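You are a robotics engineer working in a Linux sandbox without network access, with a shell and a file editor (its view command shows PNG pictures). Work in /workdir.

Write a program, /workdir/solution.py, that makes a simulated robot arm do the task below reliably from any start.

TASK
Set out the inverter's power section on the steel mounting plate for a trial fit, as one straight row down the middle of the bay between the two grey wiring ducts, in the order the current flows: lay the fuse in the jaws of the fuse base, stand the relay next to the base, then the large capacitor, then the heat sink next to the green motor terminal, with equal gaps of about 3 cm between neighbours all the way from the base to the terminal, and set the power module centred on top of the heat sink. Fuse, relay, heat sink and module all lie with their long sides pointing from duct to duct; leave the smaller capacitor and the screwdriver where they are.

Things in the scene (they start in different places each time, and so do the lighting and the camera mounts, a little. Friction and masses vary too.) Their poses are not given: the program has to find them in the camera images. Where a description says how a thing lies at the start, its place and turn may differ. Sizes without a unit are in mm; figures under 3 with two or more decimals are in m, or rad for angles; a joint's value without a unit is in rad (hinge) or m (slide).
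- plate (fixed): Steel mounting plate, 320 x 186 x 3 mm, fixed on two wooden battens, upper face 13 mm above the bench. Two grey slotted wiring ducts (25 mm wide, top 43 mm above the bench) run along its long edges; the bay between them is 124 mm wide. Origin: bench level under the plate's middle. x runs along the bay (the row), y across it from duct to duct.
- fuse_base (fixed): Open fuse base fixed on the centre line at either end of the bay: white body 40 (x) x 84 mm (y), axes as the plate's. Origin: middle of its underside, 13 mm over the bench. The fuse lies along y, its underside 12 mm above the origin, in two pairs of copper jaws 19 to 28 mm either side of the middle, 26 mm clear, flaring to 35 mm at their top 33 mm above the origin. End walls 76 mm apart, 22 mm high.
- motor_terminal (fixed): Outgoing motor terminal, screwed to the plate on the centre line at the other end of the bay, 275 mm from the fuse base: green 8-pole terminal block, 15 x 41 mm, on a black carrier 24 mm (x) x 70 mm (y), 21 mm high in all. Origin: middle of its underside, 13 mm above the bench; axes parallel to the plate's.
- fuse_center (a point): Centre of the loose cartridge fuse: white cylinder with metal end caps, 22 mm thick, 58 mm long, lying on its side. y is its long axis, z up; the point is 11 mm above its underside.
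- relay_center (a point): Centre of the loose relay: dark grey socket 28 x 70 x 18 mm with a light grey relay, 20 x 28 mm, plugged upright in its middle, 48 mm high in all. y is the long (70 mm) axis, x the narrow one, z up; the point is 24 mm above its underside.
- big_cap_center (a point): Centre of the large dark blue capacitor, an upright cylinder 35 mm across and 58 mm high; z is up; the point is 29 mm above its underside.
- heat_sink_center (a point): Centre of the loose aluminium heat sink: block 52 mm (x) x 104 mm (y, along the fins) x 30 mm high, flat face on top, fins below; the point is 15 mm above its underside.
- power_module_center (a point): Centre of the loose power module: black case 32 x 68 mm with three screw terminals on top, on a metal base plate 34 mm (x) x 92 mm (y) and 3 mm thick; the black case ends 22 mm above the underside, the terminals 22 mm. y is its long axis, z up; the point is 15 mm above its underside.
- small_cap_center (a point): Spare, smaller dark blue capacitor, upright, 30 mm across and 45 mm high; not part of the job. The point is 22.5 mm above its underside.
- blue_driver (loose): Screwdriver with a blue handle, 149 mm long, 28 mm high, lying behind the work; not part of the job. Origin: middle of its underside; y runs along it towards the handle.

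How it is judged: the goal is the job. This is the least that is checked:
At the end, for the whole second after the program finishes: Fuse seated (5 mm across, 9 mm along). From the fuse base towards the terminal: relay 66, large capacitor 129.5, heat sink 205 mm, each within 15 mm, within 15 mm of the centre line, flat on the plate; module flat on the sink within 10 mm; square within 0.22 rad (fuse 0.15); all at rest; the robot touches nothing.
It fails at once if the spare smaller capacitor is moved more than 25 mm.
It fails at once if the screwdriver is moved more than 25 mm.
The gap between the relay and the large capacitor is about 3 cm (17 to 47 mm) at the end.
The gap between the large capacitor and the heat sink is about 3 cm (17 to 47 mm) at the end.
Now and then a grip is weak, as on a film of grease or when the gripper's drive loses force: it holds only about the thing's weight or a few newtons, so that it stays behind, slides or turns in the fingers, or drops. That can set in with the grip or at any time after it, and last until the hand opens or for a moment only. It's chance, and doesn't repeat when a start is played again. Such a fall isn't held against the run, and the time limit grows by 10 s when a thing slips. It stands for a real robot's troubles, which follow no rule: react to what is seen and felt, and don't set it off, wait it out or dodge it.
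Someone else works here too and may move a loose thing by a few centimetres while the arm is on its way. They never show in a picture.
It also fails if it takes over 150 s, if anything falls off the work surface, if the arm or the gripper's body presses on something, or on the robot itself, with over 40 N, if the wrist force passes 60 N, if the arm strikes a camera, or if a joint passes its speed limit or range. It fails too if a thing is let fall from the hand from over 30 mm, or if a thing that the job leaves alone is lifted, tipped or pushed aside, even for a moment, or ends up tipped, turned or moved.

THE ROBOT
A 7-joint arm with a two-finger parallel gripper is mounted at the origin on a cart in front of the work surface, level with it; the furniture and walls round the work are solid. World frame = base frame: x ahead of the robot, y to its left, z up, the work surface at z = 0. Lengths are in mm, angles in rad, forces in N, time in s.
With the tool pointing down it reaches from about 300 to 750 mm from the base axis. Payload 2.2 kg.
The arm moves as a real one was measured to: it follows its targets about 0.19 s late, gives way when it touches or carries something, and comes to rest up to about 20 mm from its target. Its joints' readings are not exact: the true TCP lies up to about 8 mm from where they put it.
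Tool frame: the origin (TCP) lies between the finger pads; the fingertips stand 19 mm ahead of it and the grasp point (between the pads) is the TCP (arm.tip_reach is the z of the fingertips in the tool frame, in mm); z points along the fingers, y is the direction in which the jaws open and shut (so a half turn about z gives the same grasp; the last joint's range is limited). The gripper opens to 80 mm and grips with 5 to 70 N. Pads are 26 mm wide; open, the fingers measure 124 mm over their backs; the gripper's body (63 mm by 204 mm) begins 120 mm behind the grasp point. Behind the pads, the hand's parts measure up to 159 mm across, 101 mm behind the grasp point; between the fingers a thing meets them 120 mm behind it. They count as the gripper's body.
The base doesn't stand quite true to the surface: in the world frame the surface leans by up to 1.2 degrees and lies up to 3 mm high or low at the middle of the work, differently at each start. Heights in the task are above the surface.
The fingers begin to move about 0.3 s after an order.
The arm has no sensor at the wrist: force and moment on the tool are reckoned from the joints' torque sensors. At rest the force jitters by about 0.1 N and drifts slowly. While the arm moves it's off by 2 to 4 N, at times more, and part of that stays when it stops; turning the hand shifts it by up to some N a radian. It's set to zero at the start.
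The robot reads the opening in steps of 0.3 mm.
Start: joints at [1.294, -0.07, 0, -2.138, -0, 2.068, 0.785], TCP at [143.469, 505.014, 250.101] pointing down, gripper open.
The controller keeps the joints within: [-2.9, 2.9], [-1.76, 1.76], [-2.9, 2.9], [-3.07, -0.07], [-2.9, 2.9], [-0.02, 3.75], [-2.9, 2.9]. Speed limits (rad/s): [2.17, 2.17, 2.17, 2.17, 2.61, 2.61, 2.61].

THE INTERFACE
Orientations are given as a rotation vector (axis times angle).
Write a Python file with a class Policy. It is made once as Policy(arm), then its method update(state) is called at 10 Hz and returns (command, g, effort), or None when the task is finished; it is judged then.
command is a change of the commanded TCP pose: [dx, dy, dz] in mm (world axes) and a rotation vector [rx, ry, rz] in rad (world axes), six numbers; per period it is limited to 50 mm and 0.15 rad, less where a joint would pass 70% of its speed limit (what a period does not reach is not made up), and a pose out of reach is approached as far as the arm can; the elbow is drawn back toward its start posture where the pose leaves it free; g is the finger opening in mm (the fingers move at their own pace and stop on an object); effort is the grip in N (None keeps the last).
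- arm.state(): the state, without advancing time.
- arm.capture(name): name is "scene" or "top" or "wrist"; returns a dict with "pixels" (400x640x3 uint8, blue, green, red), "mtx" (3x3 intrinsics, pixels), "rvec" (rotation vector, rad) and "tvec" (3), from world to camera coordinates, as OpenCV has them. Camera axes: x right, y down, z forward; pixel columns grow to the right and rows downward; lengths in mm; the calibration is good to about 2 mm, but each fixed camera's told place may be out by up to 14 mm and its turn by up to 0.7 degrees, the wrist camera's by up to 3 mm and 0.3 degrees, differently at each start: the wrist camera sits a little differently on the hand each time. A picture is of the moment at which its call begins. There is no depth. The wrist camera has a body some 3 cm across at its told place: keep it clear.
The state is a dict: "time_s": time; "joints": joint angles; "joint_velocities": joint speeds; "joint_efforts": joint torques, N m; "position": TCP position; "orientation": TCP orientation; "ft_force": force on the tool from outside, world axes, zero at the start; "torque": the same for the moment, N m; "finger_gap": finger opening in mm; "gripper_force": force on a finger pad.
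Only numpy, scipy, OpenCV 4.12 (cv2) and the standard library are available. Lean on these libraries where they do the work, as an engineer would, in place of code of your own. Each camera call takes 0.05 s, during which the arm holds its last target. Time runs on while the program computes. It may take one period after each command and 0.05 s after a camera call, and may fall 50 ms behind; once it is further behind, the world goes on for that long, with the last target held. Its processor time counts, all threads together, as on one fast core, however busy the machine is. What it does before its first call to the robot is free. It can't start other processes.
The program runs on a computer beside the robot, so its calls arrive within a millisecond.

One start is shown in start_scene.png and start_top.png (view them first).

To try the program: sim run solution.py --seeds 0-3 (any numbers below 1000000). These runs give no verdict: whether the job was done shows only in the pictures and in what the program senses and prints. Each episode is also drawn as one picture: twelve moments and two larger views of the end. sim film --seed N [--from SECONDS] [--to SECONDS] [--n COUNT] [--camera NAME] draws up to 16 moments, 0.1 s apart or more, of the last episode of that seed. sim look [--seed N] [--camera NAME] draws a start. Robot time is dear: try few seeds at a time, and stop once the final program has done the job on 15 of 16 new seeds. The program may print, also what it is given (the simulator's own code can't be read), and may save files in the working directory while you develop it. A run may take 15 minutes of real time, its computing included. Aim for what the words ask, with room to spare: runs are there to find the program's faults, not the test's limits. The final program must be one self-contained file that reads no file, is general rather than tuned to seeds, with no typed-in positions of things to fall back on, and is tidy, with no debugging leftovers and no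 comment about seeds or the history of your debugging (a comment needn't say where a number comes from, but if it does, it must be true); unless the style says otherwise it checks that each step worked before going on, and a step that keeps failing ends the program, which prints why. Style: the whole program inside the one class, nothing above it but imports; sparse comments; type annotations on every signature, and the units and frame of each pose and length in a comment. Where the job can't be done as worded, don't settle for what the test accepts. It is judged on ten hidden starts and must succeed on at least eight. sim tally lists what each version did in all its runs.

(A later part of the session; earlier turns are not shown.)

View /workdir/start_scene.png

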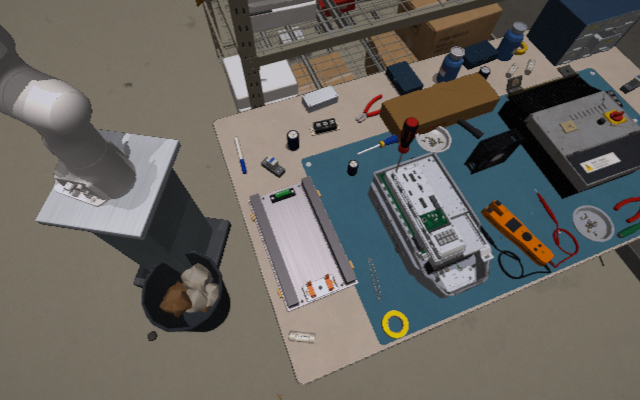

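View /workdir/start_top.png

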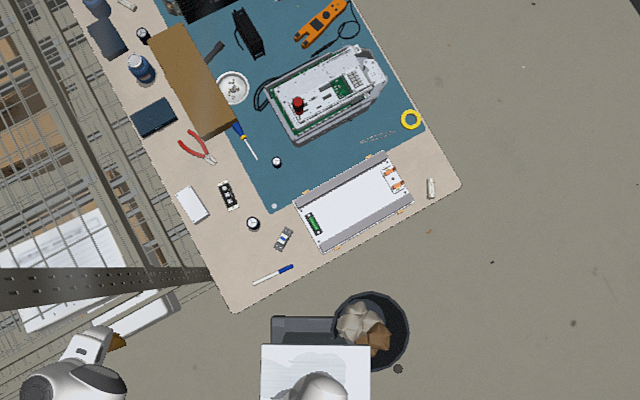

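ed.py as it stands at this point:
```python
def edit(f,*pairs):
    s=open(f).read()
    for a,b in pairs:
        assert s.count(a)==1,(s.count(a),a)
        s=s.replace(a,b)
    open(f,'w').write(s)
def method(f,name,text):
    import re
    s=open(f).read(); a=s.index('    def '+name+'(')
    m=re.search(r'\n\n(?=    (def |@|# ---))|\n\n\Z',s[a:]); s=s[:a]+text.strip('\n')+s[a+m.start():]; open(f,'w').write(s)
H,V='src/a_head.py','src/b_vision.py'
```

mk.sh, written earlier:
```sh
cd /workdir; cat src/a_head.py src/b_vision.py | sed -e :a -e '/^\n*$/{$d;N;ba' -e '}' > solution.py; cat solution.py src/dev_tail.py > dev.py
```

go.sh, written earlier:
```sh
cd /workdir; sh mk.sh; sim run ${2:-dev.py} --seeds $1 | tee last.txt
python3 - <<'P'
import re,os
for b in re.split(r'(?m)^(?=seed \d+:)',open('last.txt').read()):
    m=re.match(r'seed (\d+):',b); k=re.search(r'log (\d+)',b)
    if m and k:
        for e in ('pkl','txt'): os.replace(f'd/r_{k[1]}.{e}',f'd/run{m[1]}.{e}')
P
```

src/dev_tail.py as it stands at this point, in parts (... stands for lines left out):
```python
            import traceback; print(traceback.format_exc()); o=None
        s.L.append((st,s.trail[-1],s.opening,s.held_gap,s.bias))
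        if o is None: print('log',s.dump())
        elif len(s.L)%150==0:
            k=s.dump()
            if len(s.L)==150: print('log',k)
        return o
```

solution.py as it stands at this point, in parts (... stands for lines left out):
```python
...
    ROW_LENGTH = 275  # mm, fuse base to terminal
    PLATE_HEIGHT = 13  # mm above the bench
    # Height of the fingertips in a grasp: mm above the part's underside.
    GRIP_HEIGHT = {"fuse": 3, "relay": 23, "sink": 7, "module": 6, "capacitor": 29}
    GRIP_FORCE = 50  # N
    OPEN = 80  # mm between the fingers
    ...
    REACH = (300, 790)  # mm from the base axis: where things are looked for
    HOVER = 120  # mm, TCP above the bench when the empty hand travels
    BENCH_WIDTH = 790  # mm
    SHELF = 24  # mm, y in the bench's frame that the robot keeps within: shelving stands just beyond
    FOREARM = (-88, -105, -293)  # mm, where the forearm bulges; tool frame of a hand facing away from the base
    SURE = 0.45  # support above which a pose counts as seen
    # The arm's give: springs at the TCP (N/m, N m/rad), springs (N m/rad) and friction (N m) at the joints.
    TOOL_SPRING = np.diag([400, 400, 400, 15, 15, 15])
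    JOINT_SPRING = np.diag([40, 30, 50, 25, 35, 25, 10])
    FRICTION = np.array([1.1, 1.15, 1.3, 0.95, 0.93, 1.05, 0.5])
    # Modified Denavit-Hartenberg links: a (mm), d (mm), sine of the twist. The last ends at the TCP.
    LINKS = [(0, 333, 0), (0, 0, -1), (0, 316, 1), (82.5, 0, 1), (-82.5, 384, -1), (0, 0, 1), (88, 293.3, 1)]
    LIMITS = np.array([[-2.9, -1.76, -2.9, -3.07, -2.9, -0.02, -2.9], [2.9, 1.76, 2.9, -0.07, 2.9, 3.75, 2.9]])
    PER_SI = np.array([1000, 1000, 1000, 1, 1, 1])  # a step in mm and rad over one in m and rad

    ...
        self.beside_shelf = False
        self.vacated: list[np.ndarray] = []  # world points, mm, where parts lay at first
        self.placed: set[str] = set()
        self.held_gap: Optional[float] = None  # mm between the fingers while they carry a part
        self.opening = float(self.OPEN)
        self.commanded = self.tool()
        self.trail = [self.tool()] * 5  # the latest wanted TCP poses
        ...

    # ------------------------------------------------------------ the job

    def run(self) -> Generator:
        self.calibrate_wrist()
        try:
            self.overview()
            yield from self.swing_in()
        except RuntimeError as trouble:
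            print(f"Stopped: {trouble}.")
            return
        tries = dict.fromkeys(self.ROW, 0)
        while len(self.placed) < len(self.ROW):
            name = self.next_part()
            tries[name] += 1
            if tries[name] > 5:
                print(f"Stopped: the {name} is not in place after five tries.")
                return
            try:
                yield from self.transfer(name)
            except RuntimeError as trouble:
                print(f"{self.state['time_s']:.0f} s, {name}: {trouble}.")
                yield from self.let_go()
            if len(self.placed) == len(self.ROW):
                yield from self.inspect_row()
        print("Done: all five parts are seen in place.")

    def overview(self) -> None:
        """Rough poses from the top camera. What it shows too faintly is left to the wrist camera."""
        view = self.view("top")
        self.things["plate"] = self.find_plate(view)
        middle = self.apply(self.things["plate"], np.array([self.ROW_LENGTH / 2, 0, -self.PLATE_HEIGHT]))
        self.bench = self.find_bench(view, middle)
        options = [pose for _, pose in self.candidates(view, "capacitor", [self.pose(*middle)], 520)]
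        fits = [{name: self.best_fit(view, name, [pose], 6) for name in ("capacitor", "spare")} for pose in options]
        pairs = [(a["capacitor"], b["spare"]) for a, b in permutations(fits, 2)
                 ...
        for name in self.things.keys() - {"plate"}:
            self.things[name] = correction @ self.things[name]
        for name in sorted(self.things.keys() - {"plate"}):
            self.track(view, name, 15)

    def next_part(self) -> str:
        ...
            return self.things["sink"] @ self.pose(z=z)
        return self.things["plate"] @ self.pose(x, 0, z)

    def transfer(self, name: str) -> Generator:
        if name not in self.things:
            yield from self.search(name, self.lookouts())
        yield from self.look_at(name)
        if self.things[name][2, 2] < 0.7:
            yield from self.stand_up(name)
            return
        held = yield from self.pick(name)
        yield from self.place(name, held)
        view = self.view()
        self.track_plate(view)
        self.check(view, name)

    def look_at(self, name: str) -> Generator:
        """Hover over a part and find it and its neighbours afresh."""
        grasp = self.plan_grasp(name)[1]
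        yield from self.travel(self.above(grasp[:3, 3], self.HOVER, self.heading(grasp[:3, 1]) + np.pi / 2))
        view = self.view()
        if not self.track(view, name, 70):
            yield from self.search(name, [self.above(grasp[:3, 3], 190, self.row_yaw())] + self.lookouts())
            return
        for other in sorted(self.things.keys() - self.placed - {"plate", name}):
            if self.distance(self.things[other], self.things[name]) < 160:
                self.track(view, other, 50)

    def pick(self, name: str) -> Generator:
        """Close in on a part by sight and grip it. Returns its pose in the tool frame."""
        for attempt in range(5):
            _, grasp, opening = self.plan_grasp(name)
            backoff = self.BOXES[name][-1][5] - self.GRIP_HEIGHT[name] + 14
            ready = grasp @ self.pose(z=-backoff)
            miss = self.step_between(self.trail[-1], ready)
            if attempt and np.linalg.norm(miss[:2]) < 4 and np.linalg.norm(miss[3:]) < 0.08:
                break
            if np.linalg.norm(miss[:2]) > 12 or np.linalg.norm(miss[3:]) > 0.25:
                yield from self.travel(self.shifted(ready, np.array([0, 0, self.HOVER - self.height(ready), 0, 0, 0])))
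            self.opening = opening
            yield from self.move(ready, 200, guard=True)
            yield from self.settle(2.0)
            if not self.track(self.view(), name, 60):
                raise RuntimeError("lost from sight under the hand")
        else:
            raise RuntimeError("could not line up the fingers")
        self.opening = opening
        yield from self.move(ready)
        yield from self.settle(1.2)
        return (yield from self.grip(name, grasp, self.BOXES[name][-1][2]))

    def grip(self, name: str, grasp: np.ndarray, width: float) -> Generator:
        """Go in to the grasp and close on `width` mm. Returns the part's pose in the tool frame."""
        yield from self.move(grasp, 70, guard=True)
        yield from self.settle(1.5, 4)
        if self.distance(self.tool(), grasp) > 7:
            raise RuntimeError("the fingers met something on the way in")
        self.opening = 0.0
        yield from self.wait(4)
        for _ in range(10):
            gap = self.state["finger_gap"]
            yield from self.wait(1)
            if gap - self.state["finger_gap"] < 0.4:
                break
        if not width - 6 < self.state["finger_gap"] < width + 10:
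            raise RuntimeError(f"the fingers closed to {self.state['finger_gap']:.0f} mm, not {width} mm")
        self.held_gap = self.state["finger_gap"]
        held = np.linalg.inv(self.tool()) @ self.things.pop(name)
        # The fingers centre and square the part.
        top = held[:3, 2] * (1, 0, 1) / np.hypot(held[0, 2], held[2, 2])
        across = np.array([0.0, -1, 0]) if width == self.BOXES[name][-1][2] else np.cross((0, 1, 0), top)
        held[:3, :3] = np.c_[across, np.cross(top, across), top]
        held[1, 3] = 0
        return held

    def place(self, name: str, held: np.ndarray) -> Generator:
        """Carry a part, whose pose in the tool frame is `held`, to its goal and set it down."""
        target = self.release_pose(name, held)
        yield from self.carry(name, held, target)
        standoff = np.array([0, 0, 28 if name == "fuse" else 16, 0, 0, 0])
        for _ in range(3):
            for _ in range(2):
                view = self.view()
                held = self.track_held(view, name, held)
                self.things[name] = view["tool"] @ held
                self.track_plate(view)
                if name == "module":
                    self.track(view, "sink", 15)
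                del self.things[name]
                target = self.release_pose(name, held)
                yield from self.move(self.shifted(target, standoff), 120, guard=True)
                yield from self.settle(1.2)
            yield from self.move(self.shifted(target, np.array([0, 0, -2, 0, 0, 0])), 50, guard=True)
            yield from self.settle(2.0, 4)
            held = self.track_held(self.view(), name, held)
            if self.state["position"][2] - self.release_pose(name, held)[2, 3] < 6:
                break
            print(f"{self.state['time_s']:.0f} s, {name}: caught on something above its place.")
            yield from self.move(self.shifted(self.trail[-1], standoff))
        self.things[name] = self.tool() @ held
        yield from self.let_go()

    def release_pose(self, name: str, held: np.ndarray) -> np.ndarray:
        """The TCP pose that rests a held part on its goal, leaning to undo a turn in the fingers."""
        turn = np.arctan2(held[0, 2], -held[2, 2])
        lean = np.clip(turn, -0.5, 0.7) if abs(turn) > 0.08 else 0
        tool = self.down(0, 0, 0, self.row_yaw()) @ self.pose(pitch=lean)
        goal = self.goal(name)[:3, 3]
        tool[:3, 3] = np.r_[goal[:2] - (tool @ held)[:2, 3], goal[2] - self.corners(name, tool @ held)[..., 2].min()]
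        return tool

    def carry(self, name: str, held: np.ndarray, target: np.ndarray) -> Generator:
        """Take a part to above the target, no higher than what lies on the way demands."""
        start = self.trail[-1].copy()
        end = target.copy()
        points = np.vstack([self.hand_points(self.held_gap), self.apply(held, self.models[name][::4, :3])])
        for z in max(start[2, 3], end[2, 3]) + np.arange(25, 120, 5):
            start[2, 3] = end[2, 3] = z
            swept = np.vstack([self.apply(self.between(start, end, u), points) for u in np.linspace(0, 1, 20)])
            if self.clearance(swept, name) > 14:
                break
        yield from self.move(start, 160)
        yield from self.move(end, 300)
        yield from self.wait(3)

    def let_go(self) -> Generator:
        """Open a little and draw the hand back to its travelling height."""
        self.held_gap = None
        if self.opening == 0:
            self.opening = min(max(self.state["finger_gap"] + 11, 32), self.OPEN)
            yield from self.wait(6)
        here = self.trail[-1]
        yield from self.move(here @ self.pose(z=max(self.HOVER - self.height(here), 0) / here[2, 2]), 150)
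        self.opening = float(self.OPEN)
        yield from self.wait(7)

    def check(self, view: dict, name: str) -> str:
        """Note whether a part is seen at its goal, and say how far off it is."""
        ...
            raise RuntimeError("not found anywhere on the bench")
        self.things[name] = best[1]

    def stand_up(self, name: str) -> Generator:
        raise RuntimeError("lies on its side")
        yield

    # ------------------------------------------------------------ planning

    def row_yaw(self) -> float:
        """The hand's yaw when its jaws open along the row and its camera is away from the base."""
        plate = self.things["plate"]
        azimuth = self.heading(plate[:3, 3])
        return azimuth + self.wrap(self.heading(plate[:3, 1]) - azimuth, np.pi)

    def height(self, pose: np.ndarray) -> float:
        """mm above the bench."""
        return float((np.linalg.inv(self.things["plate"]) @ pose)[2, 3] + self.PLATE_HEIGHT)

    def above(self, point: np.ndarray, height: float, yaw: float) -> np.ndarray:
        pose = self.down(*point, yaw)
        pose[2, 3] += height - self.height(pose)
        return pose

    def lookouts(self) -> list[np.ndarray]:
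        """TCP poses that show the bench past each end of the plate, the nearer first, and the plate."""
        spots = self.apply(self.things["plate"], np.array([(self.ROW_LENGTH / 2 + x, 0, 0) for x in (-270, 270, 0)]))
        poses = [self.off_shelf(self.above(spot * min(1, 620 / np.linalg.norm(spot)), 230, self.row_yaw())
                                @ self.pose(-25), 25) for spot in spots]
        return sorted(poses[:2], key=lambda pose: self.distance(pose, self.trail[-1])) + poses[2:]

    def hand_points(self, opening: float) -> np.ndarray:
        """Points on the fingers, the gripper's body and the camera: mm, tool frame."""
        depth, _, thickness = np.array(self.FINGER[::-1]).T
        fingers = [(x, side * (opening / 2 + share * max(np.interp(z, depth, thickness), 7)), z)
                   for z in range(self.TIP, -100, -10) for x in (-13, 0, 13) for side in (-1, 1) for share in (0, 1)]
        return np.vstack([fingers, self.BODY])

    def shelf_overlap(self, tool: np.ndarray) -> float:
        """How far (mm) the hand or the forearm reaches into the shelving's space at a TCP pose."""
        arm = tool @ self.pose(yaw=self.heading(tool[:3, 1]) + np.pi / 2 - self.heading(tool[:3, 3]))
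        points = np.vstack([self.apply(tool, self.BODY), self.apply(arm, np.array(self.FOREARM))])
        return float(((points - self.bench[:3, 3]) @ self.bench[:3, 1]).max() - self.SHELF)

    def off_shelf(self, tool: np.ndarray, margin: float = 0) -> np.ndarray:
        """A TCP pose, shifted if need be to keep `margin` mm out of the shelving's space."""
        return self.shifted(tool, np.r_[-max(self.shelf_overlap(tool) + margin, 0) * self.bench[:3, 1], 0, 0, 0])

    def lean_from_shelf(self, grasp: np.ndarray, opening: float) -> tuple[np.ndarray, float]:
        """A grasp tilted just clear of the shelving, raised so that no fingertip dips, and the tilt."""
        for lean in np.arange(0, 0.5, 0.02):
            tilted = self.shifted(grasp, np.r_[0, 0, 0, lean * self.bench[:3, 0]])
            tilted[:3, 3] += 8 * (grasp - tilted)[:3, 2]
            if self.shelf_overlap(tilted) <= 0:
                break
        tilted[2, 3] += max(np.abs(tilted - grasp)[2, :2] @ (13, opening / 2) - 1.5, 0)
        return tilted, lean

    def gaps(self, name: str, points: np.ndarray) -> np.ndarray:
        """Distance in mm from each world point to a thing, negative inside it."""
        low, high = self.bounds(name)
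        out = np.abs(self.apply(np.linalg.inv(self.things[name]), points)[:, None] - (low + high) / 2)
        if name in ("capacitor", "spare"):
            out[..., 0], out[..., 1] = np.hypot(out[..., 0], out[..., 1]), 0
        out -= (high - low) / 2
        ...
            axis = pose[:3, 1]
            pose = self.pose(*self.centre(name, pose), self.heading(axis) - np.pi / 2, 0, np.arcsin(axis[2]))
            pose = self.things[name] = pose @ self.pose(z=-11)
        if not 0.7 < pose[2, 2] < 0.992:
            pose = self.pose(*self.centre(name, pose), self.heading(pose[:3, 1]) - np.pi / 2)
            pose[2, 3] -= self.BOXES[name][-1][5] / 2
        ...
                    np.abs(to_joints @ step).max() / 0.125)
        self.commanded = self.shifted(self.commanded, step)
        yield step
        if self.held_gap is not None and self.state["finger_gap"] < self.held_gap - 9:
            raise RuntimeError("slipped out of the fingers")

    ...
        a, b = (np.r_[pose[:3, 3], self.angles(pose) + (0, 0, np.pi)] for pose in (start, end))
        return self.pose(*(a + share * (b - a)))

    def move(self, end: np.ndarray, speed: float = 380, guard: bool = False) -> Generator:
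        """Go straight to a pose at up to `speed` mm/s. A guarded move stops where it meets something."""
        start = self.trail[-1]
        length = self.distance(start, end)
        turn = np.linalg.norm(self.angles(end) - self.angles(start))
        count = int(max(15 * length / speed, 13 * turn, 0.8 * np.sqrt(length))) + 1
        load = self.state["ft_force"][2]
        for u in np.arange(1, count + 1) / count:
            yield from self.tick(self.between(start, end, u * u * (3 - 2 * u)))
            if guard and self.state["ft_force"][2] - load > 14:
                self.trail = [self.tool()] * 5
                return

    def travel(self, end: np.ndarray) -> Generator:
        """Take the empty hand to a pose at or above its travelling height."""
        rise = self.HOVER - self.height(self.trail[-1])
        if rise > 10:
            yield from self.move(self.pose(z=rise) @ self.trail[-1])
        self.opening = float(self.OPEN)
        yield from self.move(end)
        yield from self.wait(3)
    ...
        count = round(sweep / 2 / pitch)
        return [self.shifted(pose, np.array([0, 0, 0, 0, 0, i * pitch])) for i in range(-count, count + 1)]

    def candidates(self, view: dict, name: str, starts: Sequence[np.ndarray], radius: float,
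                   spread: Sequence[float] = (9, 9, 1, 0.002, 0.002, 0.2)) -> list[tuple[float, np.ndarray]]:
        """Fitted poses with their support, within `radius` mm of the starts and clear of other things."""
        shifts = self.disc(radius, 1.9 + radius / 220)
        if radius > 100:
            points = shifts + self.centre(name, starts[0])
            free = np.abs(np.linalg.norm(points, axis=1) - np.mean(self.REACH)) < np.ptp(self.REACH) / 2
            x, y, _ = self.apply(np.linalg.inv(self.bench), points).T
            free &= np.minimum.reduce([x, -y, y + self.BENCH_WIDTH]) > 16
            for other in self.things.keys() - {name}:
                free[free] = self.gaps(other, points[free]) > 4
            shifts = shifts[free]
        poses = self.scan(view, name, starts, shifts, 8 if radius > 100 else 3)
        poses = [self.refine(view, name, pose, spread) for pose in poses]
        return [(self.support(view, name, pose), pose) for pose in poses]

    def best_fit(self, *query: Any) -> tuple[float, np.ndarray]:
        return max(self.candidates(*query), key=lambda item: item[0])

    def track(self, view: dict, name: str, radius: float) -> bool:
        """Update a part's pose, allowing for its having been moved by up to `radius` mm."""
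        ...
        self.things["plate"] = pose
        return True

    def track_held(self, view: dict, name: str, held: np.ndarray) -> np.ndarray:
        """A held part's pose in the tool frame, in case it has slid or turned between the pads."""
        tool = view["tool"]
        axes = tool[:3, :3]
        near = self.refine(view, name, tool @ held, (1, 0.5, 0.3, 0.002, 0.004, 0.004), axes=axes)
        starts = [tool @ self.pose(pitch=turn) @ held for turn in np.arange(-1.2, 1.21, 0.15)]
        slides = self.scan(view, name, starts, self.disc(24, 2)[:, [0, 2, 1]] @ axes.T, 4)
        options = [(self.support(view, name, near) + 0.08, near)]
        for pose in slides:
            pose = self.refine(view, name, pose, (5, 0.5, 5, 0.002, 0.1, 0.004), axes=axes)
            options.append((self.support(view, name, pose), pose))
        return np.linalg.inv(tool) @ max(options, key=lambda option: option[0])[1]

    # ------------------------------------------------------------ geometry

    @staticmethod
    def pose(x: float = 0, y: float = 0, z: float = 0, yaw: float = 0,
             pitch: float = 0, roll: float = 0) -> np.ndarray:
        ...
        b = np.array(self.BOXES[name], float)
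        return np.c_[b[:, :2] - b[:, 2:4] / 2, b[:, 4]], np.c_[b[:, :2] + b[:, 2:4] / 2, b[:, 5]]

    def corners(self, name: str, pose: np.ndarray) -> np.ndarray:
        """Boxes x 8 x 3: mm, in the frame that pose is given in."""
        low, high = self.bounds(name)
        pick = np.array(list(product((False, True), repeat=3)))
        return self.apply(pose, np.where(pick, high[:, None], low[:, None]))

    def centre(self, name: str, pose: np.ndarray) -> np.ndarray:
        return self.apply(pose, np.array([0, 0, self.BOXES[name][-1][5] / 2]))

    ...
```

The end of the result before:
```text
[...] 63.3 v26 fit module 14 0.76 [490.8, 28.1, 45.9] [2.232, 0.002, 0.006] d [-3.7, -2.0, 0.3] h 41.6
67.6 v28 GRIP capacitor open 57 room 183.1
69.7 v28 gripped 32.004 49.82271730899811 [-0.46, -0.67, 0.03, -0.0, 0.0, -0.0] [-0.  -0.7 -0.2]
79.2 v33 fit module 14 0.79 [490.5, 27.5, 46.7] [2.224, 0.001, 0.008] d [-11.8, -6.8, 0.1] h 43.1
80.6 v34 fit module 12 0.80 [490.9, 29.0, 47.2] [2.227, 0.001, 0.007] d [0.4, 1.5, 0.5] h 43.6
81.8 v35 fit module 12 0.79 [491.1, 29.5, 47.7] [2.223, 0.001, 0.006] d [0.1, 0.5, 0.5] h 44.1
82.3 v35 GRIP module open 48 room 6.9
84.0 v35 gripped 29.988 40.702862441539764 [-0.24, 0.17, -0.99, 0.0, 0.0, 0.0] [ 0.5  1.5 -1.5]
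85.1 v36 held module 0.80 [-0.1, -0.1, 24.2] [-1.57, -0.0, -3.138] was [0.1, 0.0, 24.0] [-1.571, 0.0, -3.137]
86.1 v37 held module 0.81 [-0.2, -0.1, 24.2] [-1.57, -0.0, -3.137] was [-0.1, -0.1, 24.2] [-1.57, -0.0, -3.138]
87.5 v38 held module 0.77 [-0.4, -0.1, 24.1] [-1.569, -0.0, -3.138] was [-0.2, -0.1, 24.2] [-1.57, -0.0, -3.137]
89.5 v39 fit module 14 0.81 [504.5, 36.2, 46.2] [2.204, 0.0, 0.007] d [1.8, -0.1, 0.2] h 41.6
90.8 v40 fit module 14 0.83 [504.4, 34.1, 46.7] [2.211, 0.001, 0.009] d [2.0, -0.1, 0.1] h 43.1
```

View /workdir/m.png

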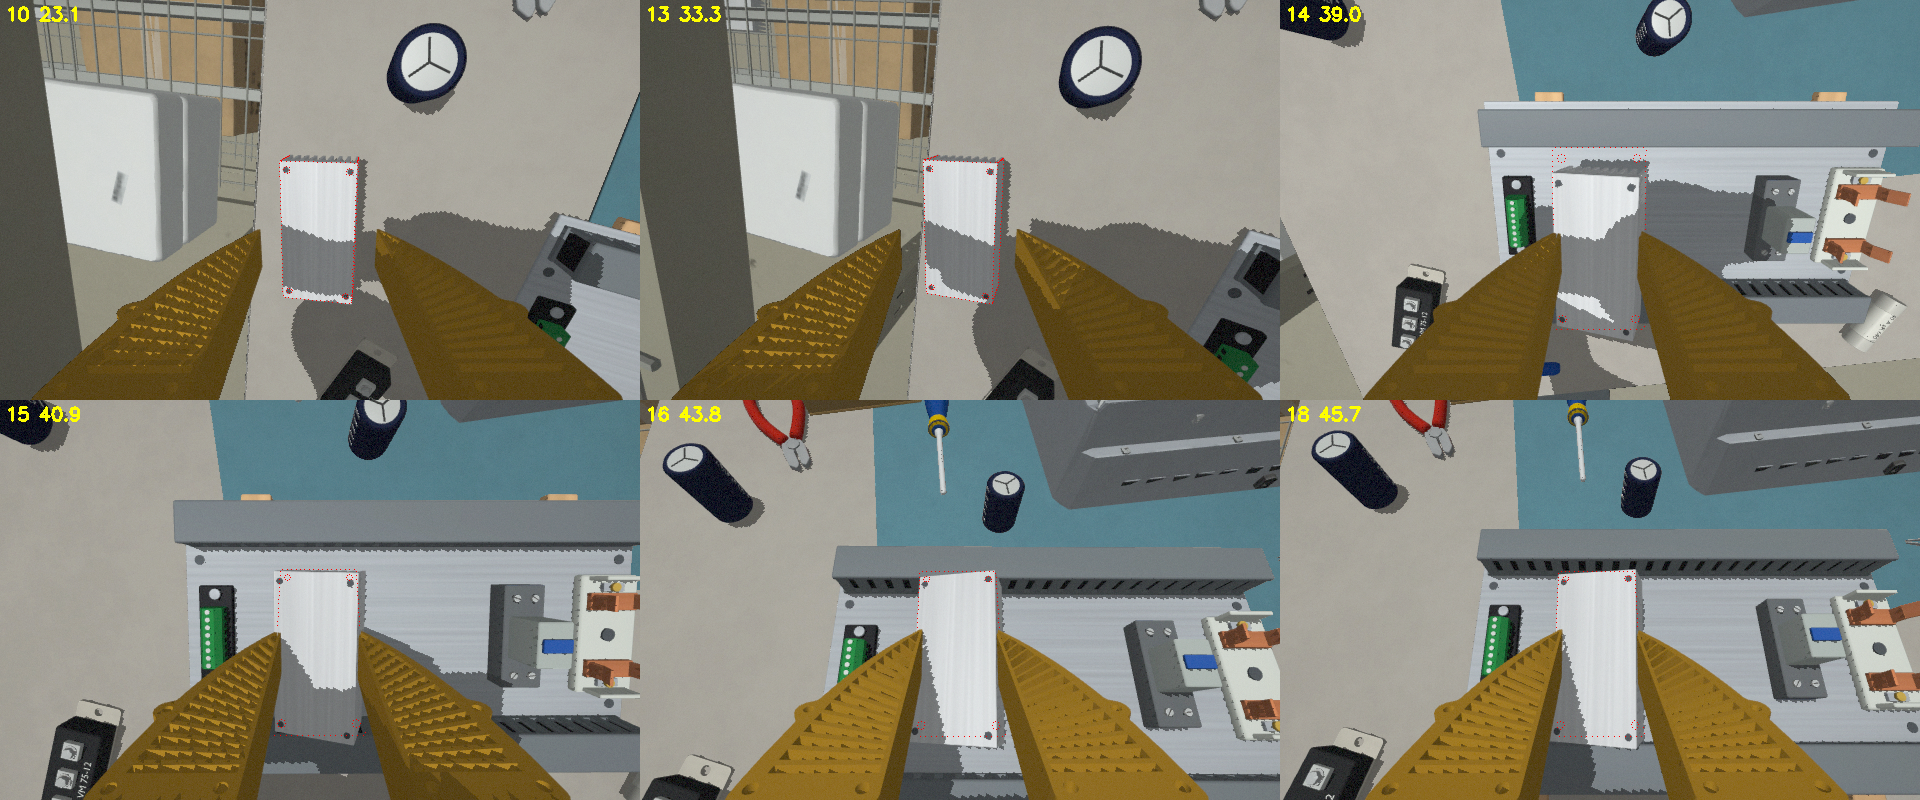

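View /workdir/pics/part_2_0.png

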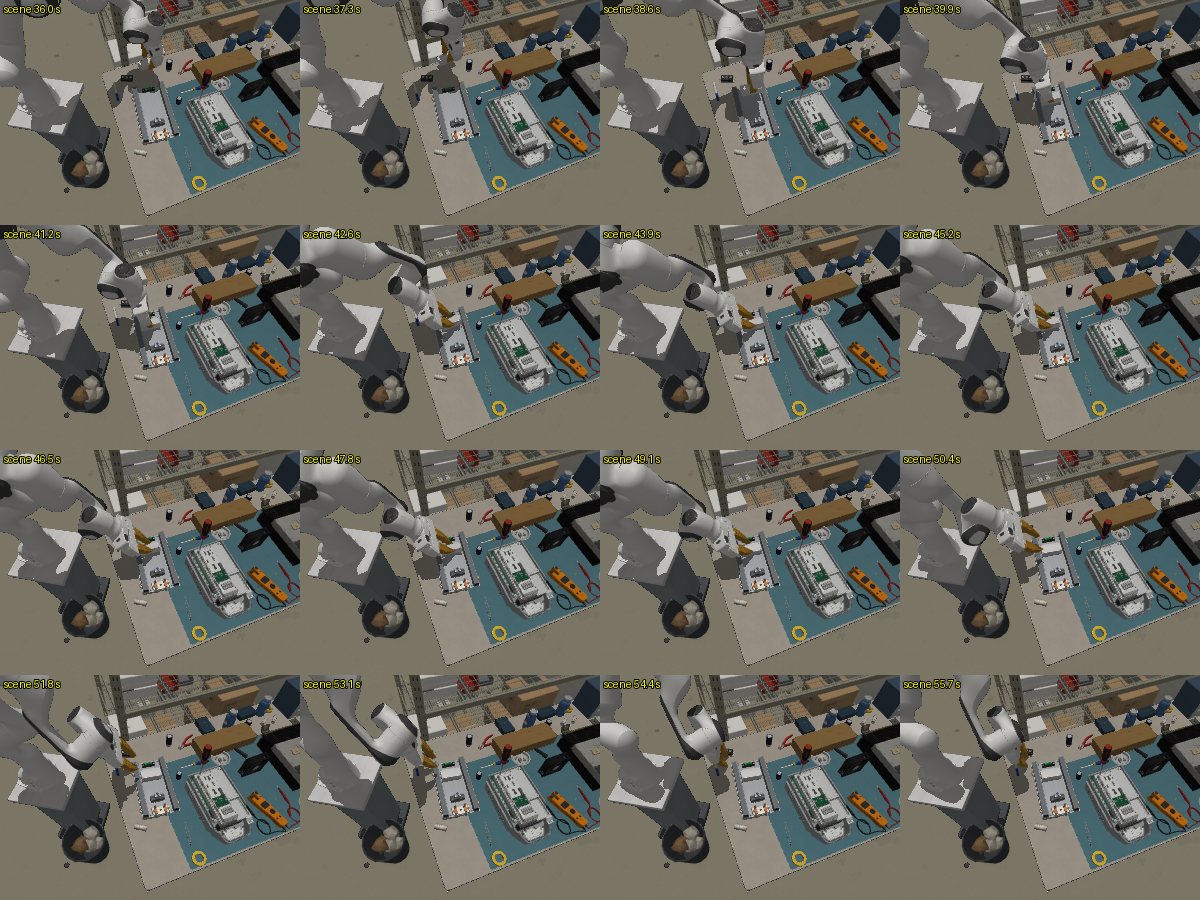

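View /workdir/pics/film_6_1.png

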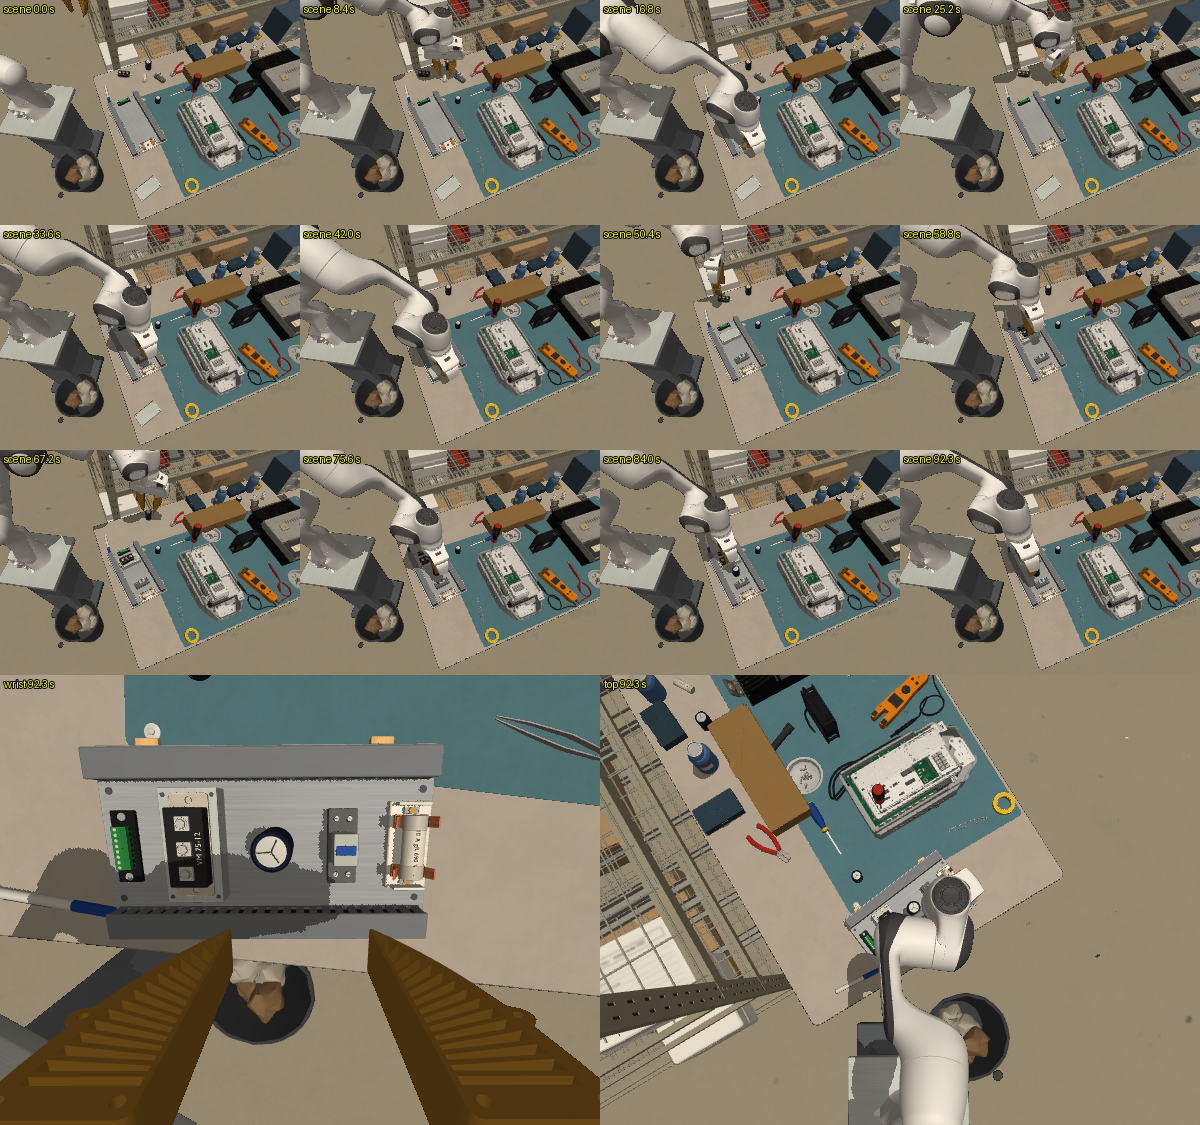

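```bash
cd /workdir; python3 - <<'E'
from ed import *
method(H,'run','''
    def run(self) -> Generator:
        self.calibrate_wrist()
        tries = dict.fromkeys(self.ROW, 0)
        try:
            self.overview()
            yield from self.swing_in()
            while len(self.placed) < len(self.ROW):
                name = self.next_part()
                tries[name] += 1
                if tries[name] > 5:
                    raise RuntimeError(f"the {name} is not in place after five tries")
                try:
                    yield from self.transfer(name)
                except RuntimeError as trouble:
                    self.report(name, str(trouble))
                    yield from self.let_go()
                if len(self.placed) == len(self.ROW):
                    yield from self.inspect_row()
        except RuntimeError as trouble:
            print(f"Stopped: {trouble}.")
        else:
            print("Done: all five parts are seen in place.")

    def report(self, name: str, trouble: str) -> None:
        print(f"{self.state['time_s']:.0f} s, {name}: {trouble}.")
''')
method(H,'transfer','''
    def transfer(self, name: str) -> Generator:
        yield from self.look_at(name)
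        if self.is_tipped(name):
            yield from self.stand_up(name)
            return
        held = yield from self.pick(name)
        yield from self.place(name, held)
        view = self.view()
        self.track_plate(view)
        self.check(view, name)
''')
method(H,'look_at','''
    def look_at(self, name: str) -> Generator:
        """Hover over a part and find it and its neighbours afresh."""
        for _ in range(2):
            if name not in self.things:
                yield from self.search(name)
            yield from self.travel(self.drawn_back(self.plan_grasp(name)[1]))
            view = self.view()
            if self.track(view, name, 70):
                break
            del self.things[name]
        else:
            raise RuntimeError("not where it seemed to be")
        for other in sorted(self.things.keys() - self.placed - {"plate", name}):
            if self.distance(self.things[other], self.things[name]) < 160:
                self.track(view, other, 50, 0.62)
''')
method(H,'pick','''
    def pick(self, name: str) -> Generator:
        """Close in on a part by sight and grip it. Returns its pose in the tool frame."""
        *_, width, _, _, top = self.BOXES[name][-1]
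        for attempt in range(5):
            _, grasp, opening = self.plan_grasp(name)
            ready = grasp @ self.pose(z=self.GRIP_HEIGHT[name] - top - 14)
            miss = self.step_between(self.trail[-1], ready)
            aside, askew = np.linalg.norm(miss[:2]), np.linalg.norm(miss[3:])
            if aside > 14 or askew > 0.25:
                yield from self.travel(self.drawn_back(grasp))
            self.opening = opening
            yield from self.wait(int(abs(self.state["finger_gap"] - opening) / 12))
            yield from self.move(ready, 200, guard=True)
            if attempt and aside < 5 and askew < 0.1:
                yield from self.settle(1.5, 8)
                return (yield from self.grip(name, grasp, width))
            yield from self.settle(2.5, 6)
            if not self.track(self.view(), name, 60):
                raise RuntimeError("lost from sight under the hand")
        raise RuntimeError("could not line up the fingers")
''')
method(H,'grip','''
    def grip(self, name: str, grasp: np.ndarray, width: float) -> Generator:
        """Go in to the grasp and close on `width` mm. Returns the part's pose in the tool frame."""
        yield from self.move(grasp, 70, guard=True)
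        yield from self.settle(1.5, 4)
        if self.distance(self.tool(), grasp) > 9:
            raise RuntimeError("the hand met something on the way in")
        self.opening = width - 15
        self.closed = True
        yield from self.wait(4)
        for _ in range(10):
            gap = self.state["finger_gap"]
            yield from self.wait(1)
            if gap - self.state["finger_gap"] < 0.4:
                break
        pose = self.things.pop(name)
        if abs(self.state["finger_gap"] - width) > 8:
            raise RuntimeError(f"the fingers closed to {self.state['finger_gap']:.0f} mm, not {width} mm")
        self.holding = True
        return np.linalg.inv(self.tool()) @ pose
''')
method(H,'place','''
    def place(self, name: str, held: np.ndarray) -> Generator:
        """Carry a part, whose pose in the tool frame is `held`, to its goal and set it down by sight."""
        yield from self.carry(name, held, self.release_pose(name, held))
        standoff = self.pose(z=27 if name == "fuse" else 15)
        for attempt in range(3):
            for tolerance in (3.0, 1.2):
                view = self.view()
                held = self.track_held(view, name, held)
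                self.things[name] = view["tool"] @ held
                self.track_plate(view)
                del self.things[name]
                target = self.release_pose(name, held)
                if np.linalg.norm((target - self.tool())[:2, 3]) > 6:
                    yield from self.move(self.pose(z=self.trail[-1][2, 3] - target[2, 3]) @ target, 120)
                    yield from self.settle(3.0, 6)
                yield from self.move(standoff @ target, 120, guard=True)
                yield from self.settle(tolerance, 8)
            yield from self.move(self.pose(z=-2) @ target, 50, guard=True)
            yield from self.settle(2.0, 4)
            held = self.track_held(self.view(), name, held)
            if attempt == 2 or self.state["position"][2] - self.release_pose(name, held)[2, 3] < 7:
                break
            self.report(name, "caught on something above its place")
            yield from self.move(standoff @ self.tool())
            yield from self.wait(3)
        self.things[name] = self.tool() @ held
        yield from self.let_go()
''')
method(H,'release_pose','''
    def release_pose(self, name: str, held: np.ndarray) -> np.ndarray:
        """The TCP pose that rests a held part on its goal, leaning as far as is safe to undo its tilt."""
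        x, y, z = held[:3, 2]
        pitch = np.clip(np.arctan2(x, -z), -0.35, 0.22)
        roll = 0 if name == "fuse" else np.clip(-np.arctan2(y, -z), -0.35, 0.35)
        tool = self.down(0, 0, 0, 0) @ self.pose(pitch=pitch, roll=roll)
        skew = 0 if name == "capacitor" else self.wrap(self.heading((tool @ held)[:3, 0]) - np.pi / 2, np.pi)
        tool = self.pose(yaw=self.row_yaw() - skew) @ tool
        goal = self.goal(name)
        lowest = self.apply(tool @ held, self.models[name][:, :3])[:, 2].min()
        tool[:3, 3] = goal[:3, 3] - np.r_[self.centre(name, tool @ held)[:2], lowest]
        return tool
''')
edit(H,('self.hand_points(self.held_gap)','self.hand_points(self.state["finger_gap"])'),
('''        yield from self.move(start, 160)
''','''        grasp = self.trail[-1]
        yield from self.move(start, 160)
        if self.state["gripper_force"] < 0.6 * self.GRIP_FORCE:
            yield from self.move(grasp, 120, guard=True)
            yield from self.wait(2)
            raise RuntimeError("the grip went weak, so it was put back")
'''),
('''        self.held_gap: Optional[float] = None  # mm between the fingers while they carry a part
''','''        self.closed = self.holding = False
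'''),
('''        if self.held_gap is not None and self.state["finger_gap"] < self.held_gap - 9:''','''        if self.holding and self.state["finger_gap"] < self.opening + 2:'''),
('''        if not 0.7 < pose[2, 2] < 0.992:''','''        if pose[2, 2] > 0.992 or self.is_tipped(name):'''),
('''    def lookouts(''','''    def drawn_back(self, tool: np.ndarray) -> np.ndarray:
        """A TCP pose drawn back along the fingers to the travelling height."""
        return tool @ self.pose(z=max(self.HOVER - self.height(tool), 0) / min(tool[2, 2], -0.9))

    def is_tipped(self, name: str) -> bool:
        return name != "fuse" and self.things[name][2, 2] < 0.7

    def lookouts('''),
('self.track(view, name, 15)','self.track(view, name, 15, 0.55)'),
('    SURE = 0.45  # support above which a pose counts as seen\n',''),
('SHELF = 24','SHELF = 26'),
('"sink": 7, "module": 6','"sink": 6, "module": 5'),
('''(13, opening / 2) - 1.5, 0)''','''(13, opening / 2) - 2, 0)'''),
('''    def tick(''','''    def can_follow(self, poses: Sequence[np.ndarray]) -> bool:
        """Whether the arm can pass through the TCP poses within its limits, its wrist never straight."""
        joints = np.array(self.state["joints"], float)
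        for (start, end), share in product(zip([self.trail[-1], *poses], poses), np.linspace(0.1, 1, 10)):
            wanted = self.between(start, end, share)
            for _ in range(2):
                tool, jacobian = self.kinematics(joints)
                inverse = np.linalg.pinv(jacobian)
                joints += inverse @ (self.step_between(tool, wanted) / self.PER_SI)
                joints -= 0.3 * (np.eye(7) - inverse @ jacobian)[:, 2] * joints[2]
                if (joints < self.LIMITS[0]).any() or (joints > self.LIMITS[1]).any():
                    return False
        return True

    def tick('''),
('''    LIMITS = np.array([[-2.9, -1.76, -2.9, -3.07, -2.9, -0.02, -2.9], [2.9, 1.76, 2.9, -0.07, 2.9, 3.75, 2.9]])''',
'''    # Lowest and highest joint angles for planned moves, rad.
    LIMITS = np.array([[-2.7, -1.6, -2.7, -2.95, -1.9, 0.2, -2.75], [2.7, 1.6, 2.7, -0.75, 1.9, 3.0, 2.75]])'''),
)
method(H,'let_go','''
    def let_go(self) -> Generator:
        """Open a little, draw the hand back and open it fully."""
        if self.closed:
            self.closed = self.holding = False
            self.opening = min(max(self.state["finger_gap"], self.opening + 15) + 9, self.OPEN)
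            yield from self.wait(6)
        yield from self.move(self.drawn_back(self.trail[-1]), 150)
        self.opening = float(self.OPEN)
        yield from self.wait(6)
''')
method(H,'search','''
    def search(self, name: str) -> Generator:
        """Look for a part, however it lies: first round the hand, then all over the bench."""
        here = self.above(self.trail[-1][:3, 3], 180, self.row_yaw()) @ self.pose(-25)
        # Pitch and roll of the ways in which a fallen part can come to rest.
        leans = {"fuse": [(0, 0.45)], "sink": [(0, 0.15), (0, 0.35), (0.3, 0), (0.6, 0)],
                 "capacitor": [(0, np.pi / 2), (0, 1.2), (0, 1.9), (0, 0.5)]}
        rests = [(0, 0)] + leans.get(name, [(np.pi / 2, 0), (0, 0.25), (0, 0.5), (0.6, 0)])
        best = (0.0, np.eye(4))
        for lookout in [self.off_shelf(here)] + self.lookouts():
            yield from self.travel(lookout)
            view = self.view()
            self.track_plate(view)
            x, y, _ = self.apply(lookout, np.array([25, 0, 0]))
            height = self.height(lookout)
            for (pitch, roll), level in product(rests, (0, self.PLATE_HEIGHT, self.PLATE_HEIGHT + 30)):
                if best[0] > 0.72 and level == 0:
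                    break
                rest = self.pose(x, y, 0, 0, pitch, roll)
                rest[2, 3] = lookout[2, 3] - height + level - self.apply(rest, self.models[name][:, :3])[:, 2].min()
                sweep = 2 * np.pi if pitch or roll else 0 if name == "capacitor" else np.pi
                tilt = 0.12 if pitch or roll else 0.03
                found = self.best_fit(view, name, self.turns(rest, sweep), height + 15, (9, 9, 3, tilt, tilt, 0.2))
                best = max(best, (found[0] - 0.3 * tilt, found[1]), key=lambda item: item[0])
            if best[0] > 0.55:
                break
        if best[0] < 0.4:
            raise RuntimeError("not found anywhere on the bench")
        self.things[name] = best[1]
''')
method(H,'stand_up','''
    def stand_up(self, name: str) -> Generator:
        """Take a part that lies on its side with a leaning hand and set it down leaning the other way."""
        grasp, width, rest = self.plan_stand_up(name)
        ready = grasp @ self.pose(z=-55)
        yield from self.travel(self.pose(z=self.HOVER - self.height(ready)) @ ready)
        self.opening = min(width + 18, self.OPEN)
        yield from self.move(ready, 150, guard=True)
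        yield from self.settle(2.0, 6)
        before = self.centre(name, self.things[name])
        self.track(self.view(), name, 15)
        grasp = self.pose(*(self.centre(name, self.things[name]) - before)) @ grasp
        yield from self.move(grasp @ self.pose(z=-45), 70, guard=True)
        held = yield from self.grip(name, grasp, width)
        target = rest @ np.linalg.inv(held)
        yield from self.carry(name, held, target)
        yield from self.move(self.pose(z=-3) @ target, 70, guard=True)
        yield from self.settle(2.0, 4)
        yield from self.let_go()
        self.things[name] = rest

    def plan_stand_up(self, name: str) -> tuple[np.ndarray, float, np.ndarray]:
        """The grasp, the width gripped (mm) and the part's pose afterwards. Where the hand cannot
        lean towards the part's top, the part is only laid down again in a better place."""
        pose = self.things[name]
        *_, size_x, size_y, _, top = self.BOXES[name][-1]
        width = size_y if abs(pose[2, 0]) > 0.7 else size_x
        if width > self.OPEN - 10 or pose[2, 2] < -0.6:
            raise RuntimeError("it lies in a way that the hand cannot right")
        hand, body = self.hand_points(min(width + 18, self.OPEN)), self.models[name][::3, :3]
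        towards = self.heading(pose[:3, 2])
        floor = self.apply(pose, body)[:, 2].min()
        lying = self.pose(yaw=-towards) @ self.pose(*-self.centre(name, pose)[:2], -floor) @ pose
        spots = [self.above(spot, 0, 0)[:3, 3] for spot in self.vacated] + [self.goal(name)[:3, 3]]

        def room(tool: np.ndarray) -> float:
            points = self.apply(tool, hand)
            clutter = self.CLUTTER - np.hypot(points[:, 0], points[:, 1]).max() if tool[2, 2] > -0.9 else np.inf
            return min(self.clearance(points, name), 10 - self.shelf_overlap(tool), clutter, 15)

        options = []
        for lean, flip in product((0.8, 0.55, 1.0, 0), (0, np.pi)):
            grasp = self.pose(*self.apply(pose, np.array([0, 0, 0.72 * top])), towards, lean) @ self.down(0, 0, 0, flip)
            grasp[2, 3] += max(floor + 3 - self.apply(grasp, hand)[:, 2].min(), 0)
            grasp_room = room(grasp)
            for spot, turn in product(spots if grasp_room > -3 else [], np.arange(12) * np.pi / 6):
                rest = self.pose(*spot, self.heading(spot) + turn) @ (np.eye(4) if lean else lying)
                target = rest @ np.linalg.inv(pose) @ grasp
                rest_room = min(room(target), self.clearance(self.apply(self.pose(z=15) @ rest, body), name))
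                merit = 30 - 10 * abs(lean - 0.8) if lean else 10 * abs(np.sin(turn)) - self.shelf_overlap(target) / 30
                swing = abs(self.angles(target)[0] - self.angles(grasp)[0])
                if rest_room > 4:
                    options.append((merit + 3 * min(grasp_room, 6) + rest_room - swing, grasp, target, rest))
        for _, grasp, target, rest in sorted(options, key=lambda option: -option[0]):
            up = self.pose(z=70)
            if self.can_follow([up @ grasp @ self.pose(z=-55), grasp, up @ grasp, up @ target, target,
                                self.drawn_back(target)]):
                return grasp, width, rest
        raise RuntimeError("no room to stand it up")
''')
method(H,'move','''
    def move(self, end: np.ndarray, speed: float = 380, guard: bool = False) -> Generator:
        """Go straight to a pose at up to `speed` mm/s. A guarded move stops where it comes down on something."""
        start = self.trail[-1]
        length = self.distance(start, end)
        turn = np.linalg.norm((self.angles(end) - self.angles(start)) * (1, 2, 2))
        count = int(max(15 * length / speed, 13 * turn, 0.8 * np.sqrt(length))) + 1
        load = self.state["ft_force"]
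        for u in np.arange(1, count + 1) / count:
            wanted = self.between(start, end, u * u * (3 - 2 * u))
            yield from self.tick(self.off_shelf(wanted) if self.beside_shelf else wanted)
            force = self.state["ft_force"]
            if guard and force[2] - load[2] > 13:
                self.trail = [self.pose(z=self.state["position"][2] - wanted[2, 3]) @ wanted] * 5
                return
            if np.linalg.norm(force) > max(25, np.linalg.norm(load) + 12):
                self.trail = [self.tool()] * 5
                raise RuntimeError("the arm ran into something")
''')
method(H,'track','''
    def track(self, view: dict, name: str, radius: float, needed: float = 0.42) -> bool:
        """Update a thing's pose if it is seen with the support needed; it may have moved by `radius` mm."""
        last = self.things[name]
        tilt = 0.003 if last[2, 2] > 0.999 else 0.05
        spread = (9, 9, 1.5, tilt, tilt, 0.2)
        sweep = 0 if name in ("capacitor", "spare") and last[2, 2] > 0.99 else np.pi
        score, pose = self.best_fit(view, name, self.turns(last, min(sweep, 0.3)), 12, spread)
        if score < 0.7 and radius > 20:
            moved = self.best_fit(view, name, self.turns(last, sweep), radius, spread)
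            if moved[0] > max(score + 0.05, 0.5):
                score, pose = moved
        if score > needed:
            self.things[name] = pose
        return score > needed
''')
method(H,'track_held','''
    def track_held(self, view: dict, name: str, held: np.ndarray) -> np.ndarray:
        """A held part's pose in the tool frame, in case the pads have squared it or it has slid or turned."""
        tool = view["tool"]
        axes = tool[:3, :3]
        roll = -np.arctan2(held[1, 2], np.hypot(held[0, 2], held[2, 2]))
        squared = self.pose(z=10, roll=roll) @ self.pose(z=-10) @ held
        options = [(0.1, self.refine(view, name, tool @ start, (1, 1, 0.3, 0.02, 0.004, 0.01), axes=axes))
                   for start in (held, squared)]
        starts = [tool @ self.pose(pitch=turn) @ start for turn in np.arange(-1.2, 1.21, 0.15)
                  for start in ((held, squared) if abs(roll) > 0.1 else (held,))]
        options += [(0.0, self.refine(view, name, pose, (5, 1, 5, 0.02, 0.1, 0.01), axes=axes))
                    for pose in self.scan(view, name, starts, self.disc(24, 2)[:, [0, 2, 1]] @ axes.T, 4)]
        _, pose = max(options, key=lambda option: option[0] + self.support(view, name, option[1]))
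        return np.linalg.inv(tool) @ pose
''')
method(H,'candidates','''
    def candidates(self, view: dict, name: str, starts: Sequence[np.ndarray], radius: float,
                   spread: Sequence[float] = (9, 9, 1, 0.002, 0.002, 0.2)) -> list[tuple[float, np.ndarray]]:
        """Fitted poses with their support, within `radius` mm of the starts. A wide search keeps
        to the bench and off other things."""
        shifts = self.disc(radius, 1.9 + radius / 220)
        if radius > 20:
            points = shifts + np.r_[starts[0][:2, 3], self.centre(name, starts[0])[2]]
            x, y, _ = self.apply(np.linalg.inv(self.bench), points).T
            reach = np.linalg.norm(points, axis=1)
            free = np.minimum.reduce([x, -y, y + self.BENCH_WIDTH]) > 12
            free &= (self.REACH[0] < reach) & (reach < self.REACH[1])
            for other in self.things.keys() - {name}:
                free[free] = self.gaps(other, points[free]) > 2
            shifts = shifts[free] if free.any() else shifts
        poses = self.scan(view, name, starts, shifts, 8 if radius > 100 else 3)
        poses = [self.refine(view, name, pose, spread) for pose in poses]
        return [(self.support(view, name, pose), pose) for pose in poses]
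''')
edit(H,('    HOVER =','    CLUTTER = 735  # mm from the base axis: beyond it a leaning hand could meet what else is on the bench\n    HOVER ='))
import re
s=open(V).read(); a=s.index('    def corners'); b=s.index('    def centre'); open(V,'w').write(s[:a]+s[b:])
E
sed -i 's/len(s.L)%150==0/len(s.L)%100==0/; s/len(s.L)==150/len(s.L)==100/' src/dev_tail.py
sh mk.sh; grep -n 'corners\|SURE\|held_gap' solution.py; sh go.sh 0,4,16;  grep -hE 'held|gripped|LETGO' d/run0.txt d/run4.txt d/run16.txt
```

```text
837:        """Low and high corners of each of a thing's boxes: mm, its own frame."""
seed 0: stopped at 0.10 s: the program stopped with an error, or used up its computing time (0.1 s)
  peaks (forces smoothed over 0.04 s; joint_speed as a share of its limit): {'wrist_N': 0.03, 'joint_speed': 0.0}
  printed:
    Traceback (most recent call last):
      File "/workdir/dev.py", line 1119, in update
        s.L.append((st,s.trail[-1],s.opening,s.held_gap,s.bias))
                                             ^^^^^^^^^^
    AttributeError: 'Policy' object has no attribute 'held_gap'
seed 4: stopped at 0.10 s: the program stopped with an error, or used up its computing time (0.1 s)
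  peaks (forces smoothed over 0.04 s; joint_speed as a share of its limit): {'wrist_N': 0.04, 'joint_speed': 0.0}
  printed:
    Traceback (most recent call last):
      File "/workdir/dev.py", line 1119, in update
        s.L.append((st,s.trail[-1],s.opening,s.held_gap,s.bias))
                                             ^^^^^^^^^^
    AttributeError: 'Policy' object has no attribute 'held_gap'
seed 16: stopped at 0.10 s: the program stopped with an error, or used up its computing time (0.1 s)
  peaks (forces smoothed over 0.04 s; joint_speed as a share of its limit): {'wrist_N': 0.03, 'joint_speed': 0.0}
  printed:
    Traceback (most recent call last):
      File "/workdir/dev.py", line 1119, in update
        s.L.append((st,s.trail[-1],s.opening,s.held_gap,s.bias))
                                             ^^^^^^^^^^
    AttributeError: 'Policy' object has no attribute 'held_gap'
3 run
11.5 v4 gripped 18.9 49.99773323535919 [0.42, 0.58, -0.44, 0.0, -0.0, 0.0] [ 2.1 -2.4 -0.2]
14.1 v5 held relay 0.68 [-1.3, -0.1, 41.7] [-1.571, 0.0, -3.138] was [-0.6, 0.0, 41.6] [-1.571, 0.0, -3.14]
15.9 v6 held relay 0.72 [-1.4, -0.1, 41.8] [-1.571, 0.0, -3.137] was [-1.3, -0.1, 41.7] [-1.571, 0.0, -3.138]
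17.1 v7 held relay 0.67 [-1.6, -0.1, 41.9] [-1.571, 0.0, -3.135] was [-1.4, -0.1, 41.8] [-1.571, 0.0, -3.137]
17.1 v7 LETGO [-0.7, 0.41, 0.23, -0.0, 0.0, 0.0] [ 3.  -2.5 -0.8]
26.3 v10 gripped 50.652 48.966753168569994 [-0.49, -0.4, 0.77, -0.0, 0.0, -0.0] [ 1.2 -1.5  0.8]
26.9 v10 LETGO [3.37, 1.5, -25.66, 0.0, -0.01, 0.0] [ 1.2 -2.4 -1.8]
36.7 v13 gripped 47.124 48.70813443194493 [1.84, 0.62, 1.04, 0.0, -0.0, -0.0] [ 0.3 -2.1 -1.1]
39.0 v14 held sink 0.44 [8.2, -0.1, 26.7] [-1.571, -0.0, -2.927] was [-2.9, 0.0, 35.7] [-1.571, 0.0, -3.104]
40.9 v15 held sink 0.59 [-12.7, -0.1, 35.3] [-1.569, -0.0, -2.467] was [8.2, -0.1, 26.7] [-1.571, -0.0, -2.927]
43.8 v16 held sink 0.54 [-13.8, -0.4, 35.3] [-1.57, -0.0, -2.467] was [-12.7, -0.1, 35.3] [-1.569, -0.0, -2.467]
44.2 v17 held sink 0.60 [-13.7, -0.9, 35.3] [-1.572, -0.0, -2.466] was [-13.8, -0.4, 35.3] [-1.57, -0.0, -2.467]
45.7 v18 held sink 0.61 [-13.7, -1.0, 35.3] [-1.573, -0.0, -2.466] was [-13.7, -0.9, 35.3] [-1.572, -0.0, -2.466]
grep: d/run4.txt: No such file or directory
grep: d/run16.txt: No such file or directory
```

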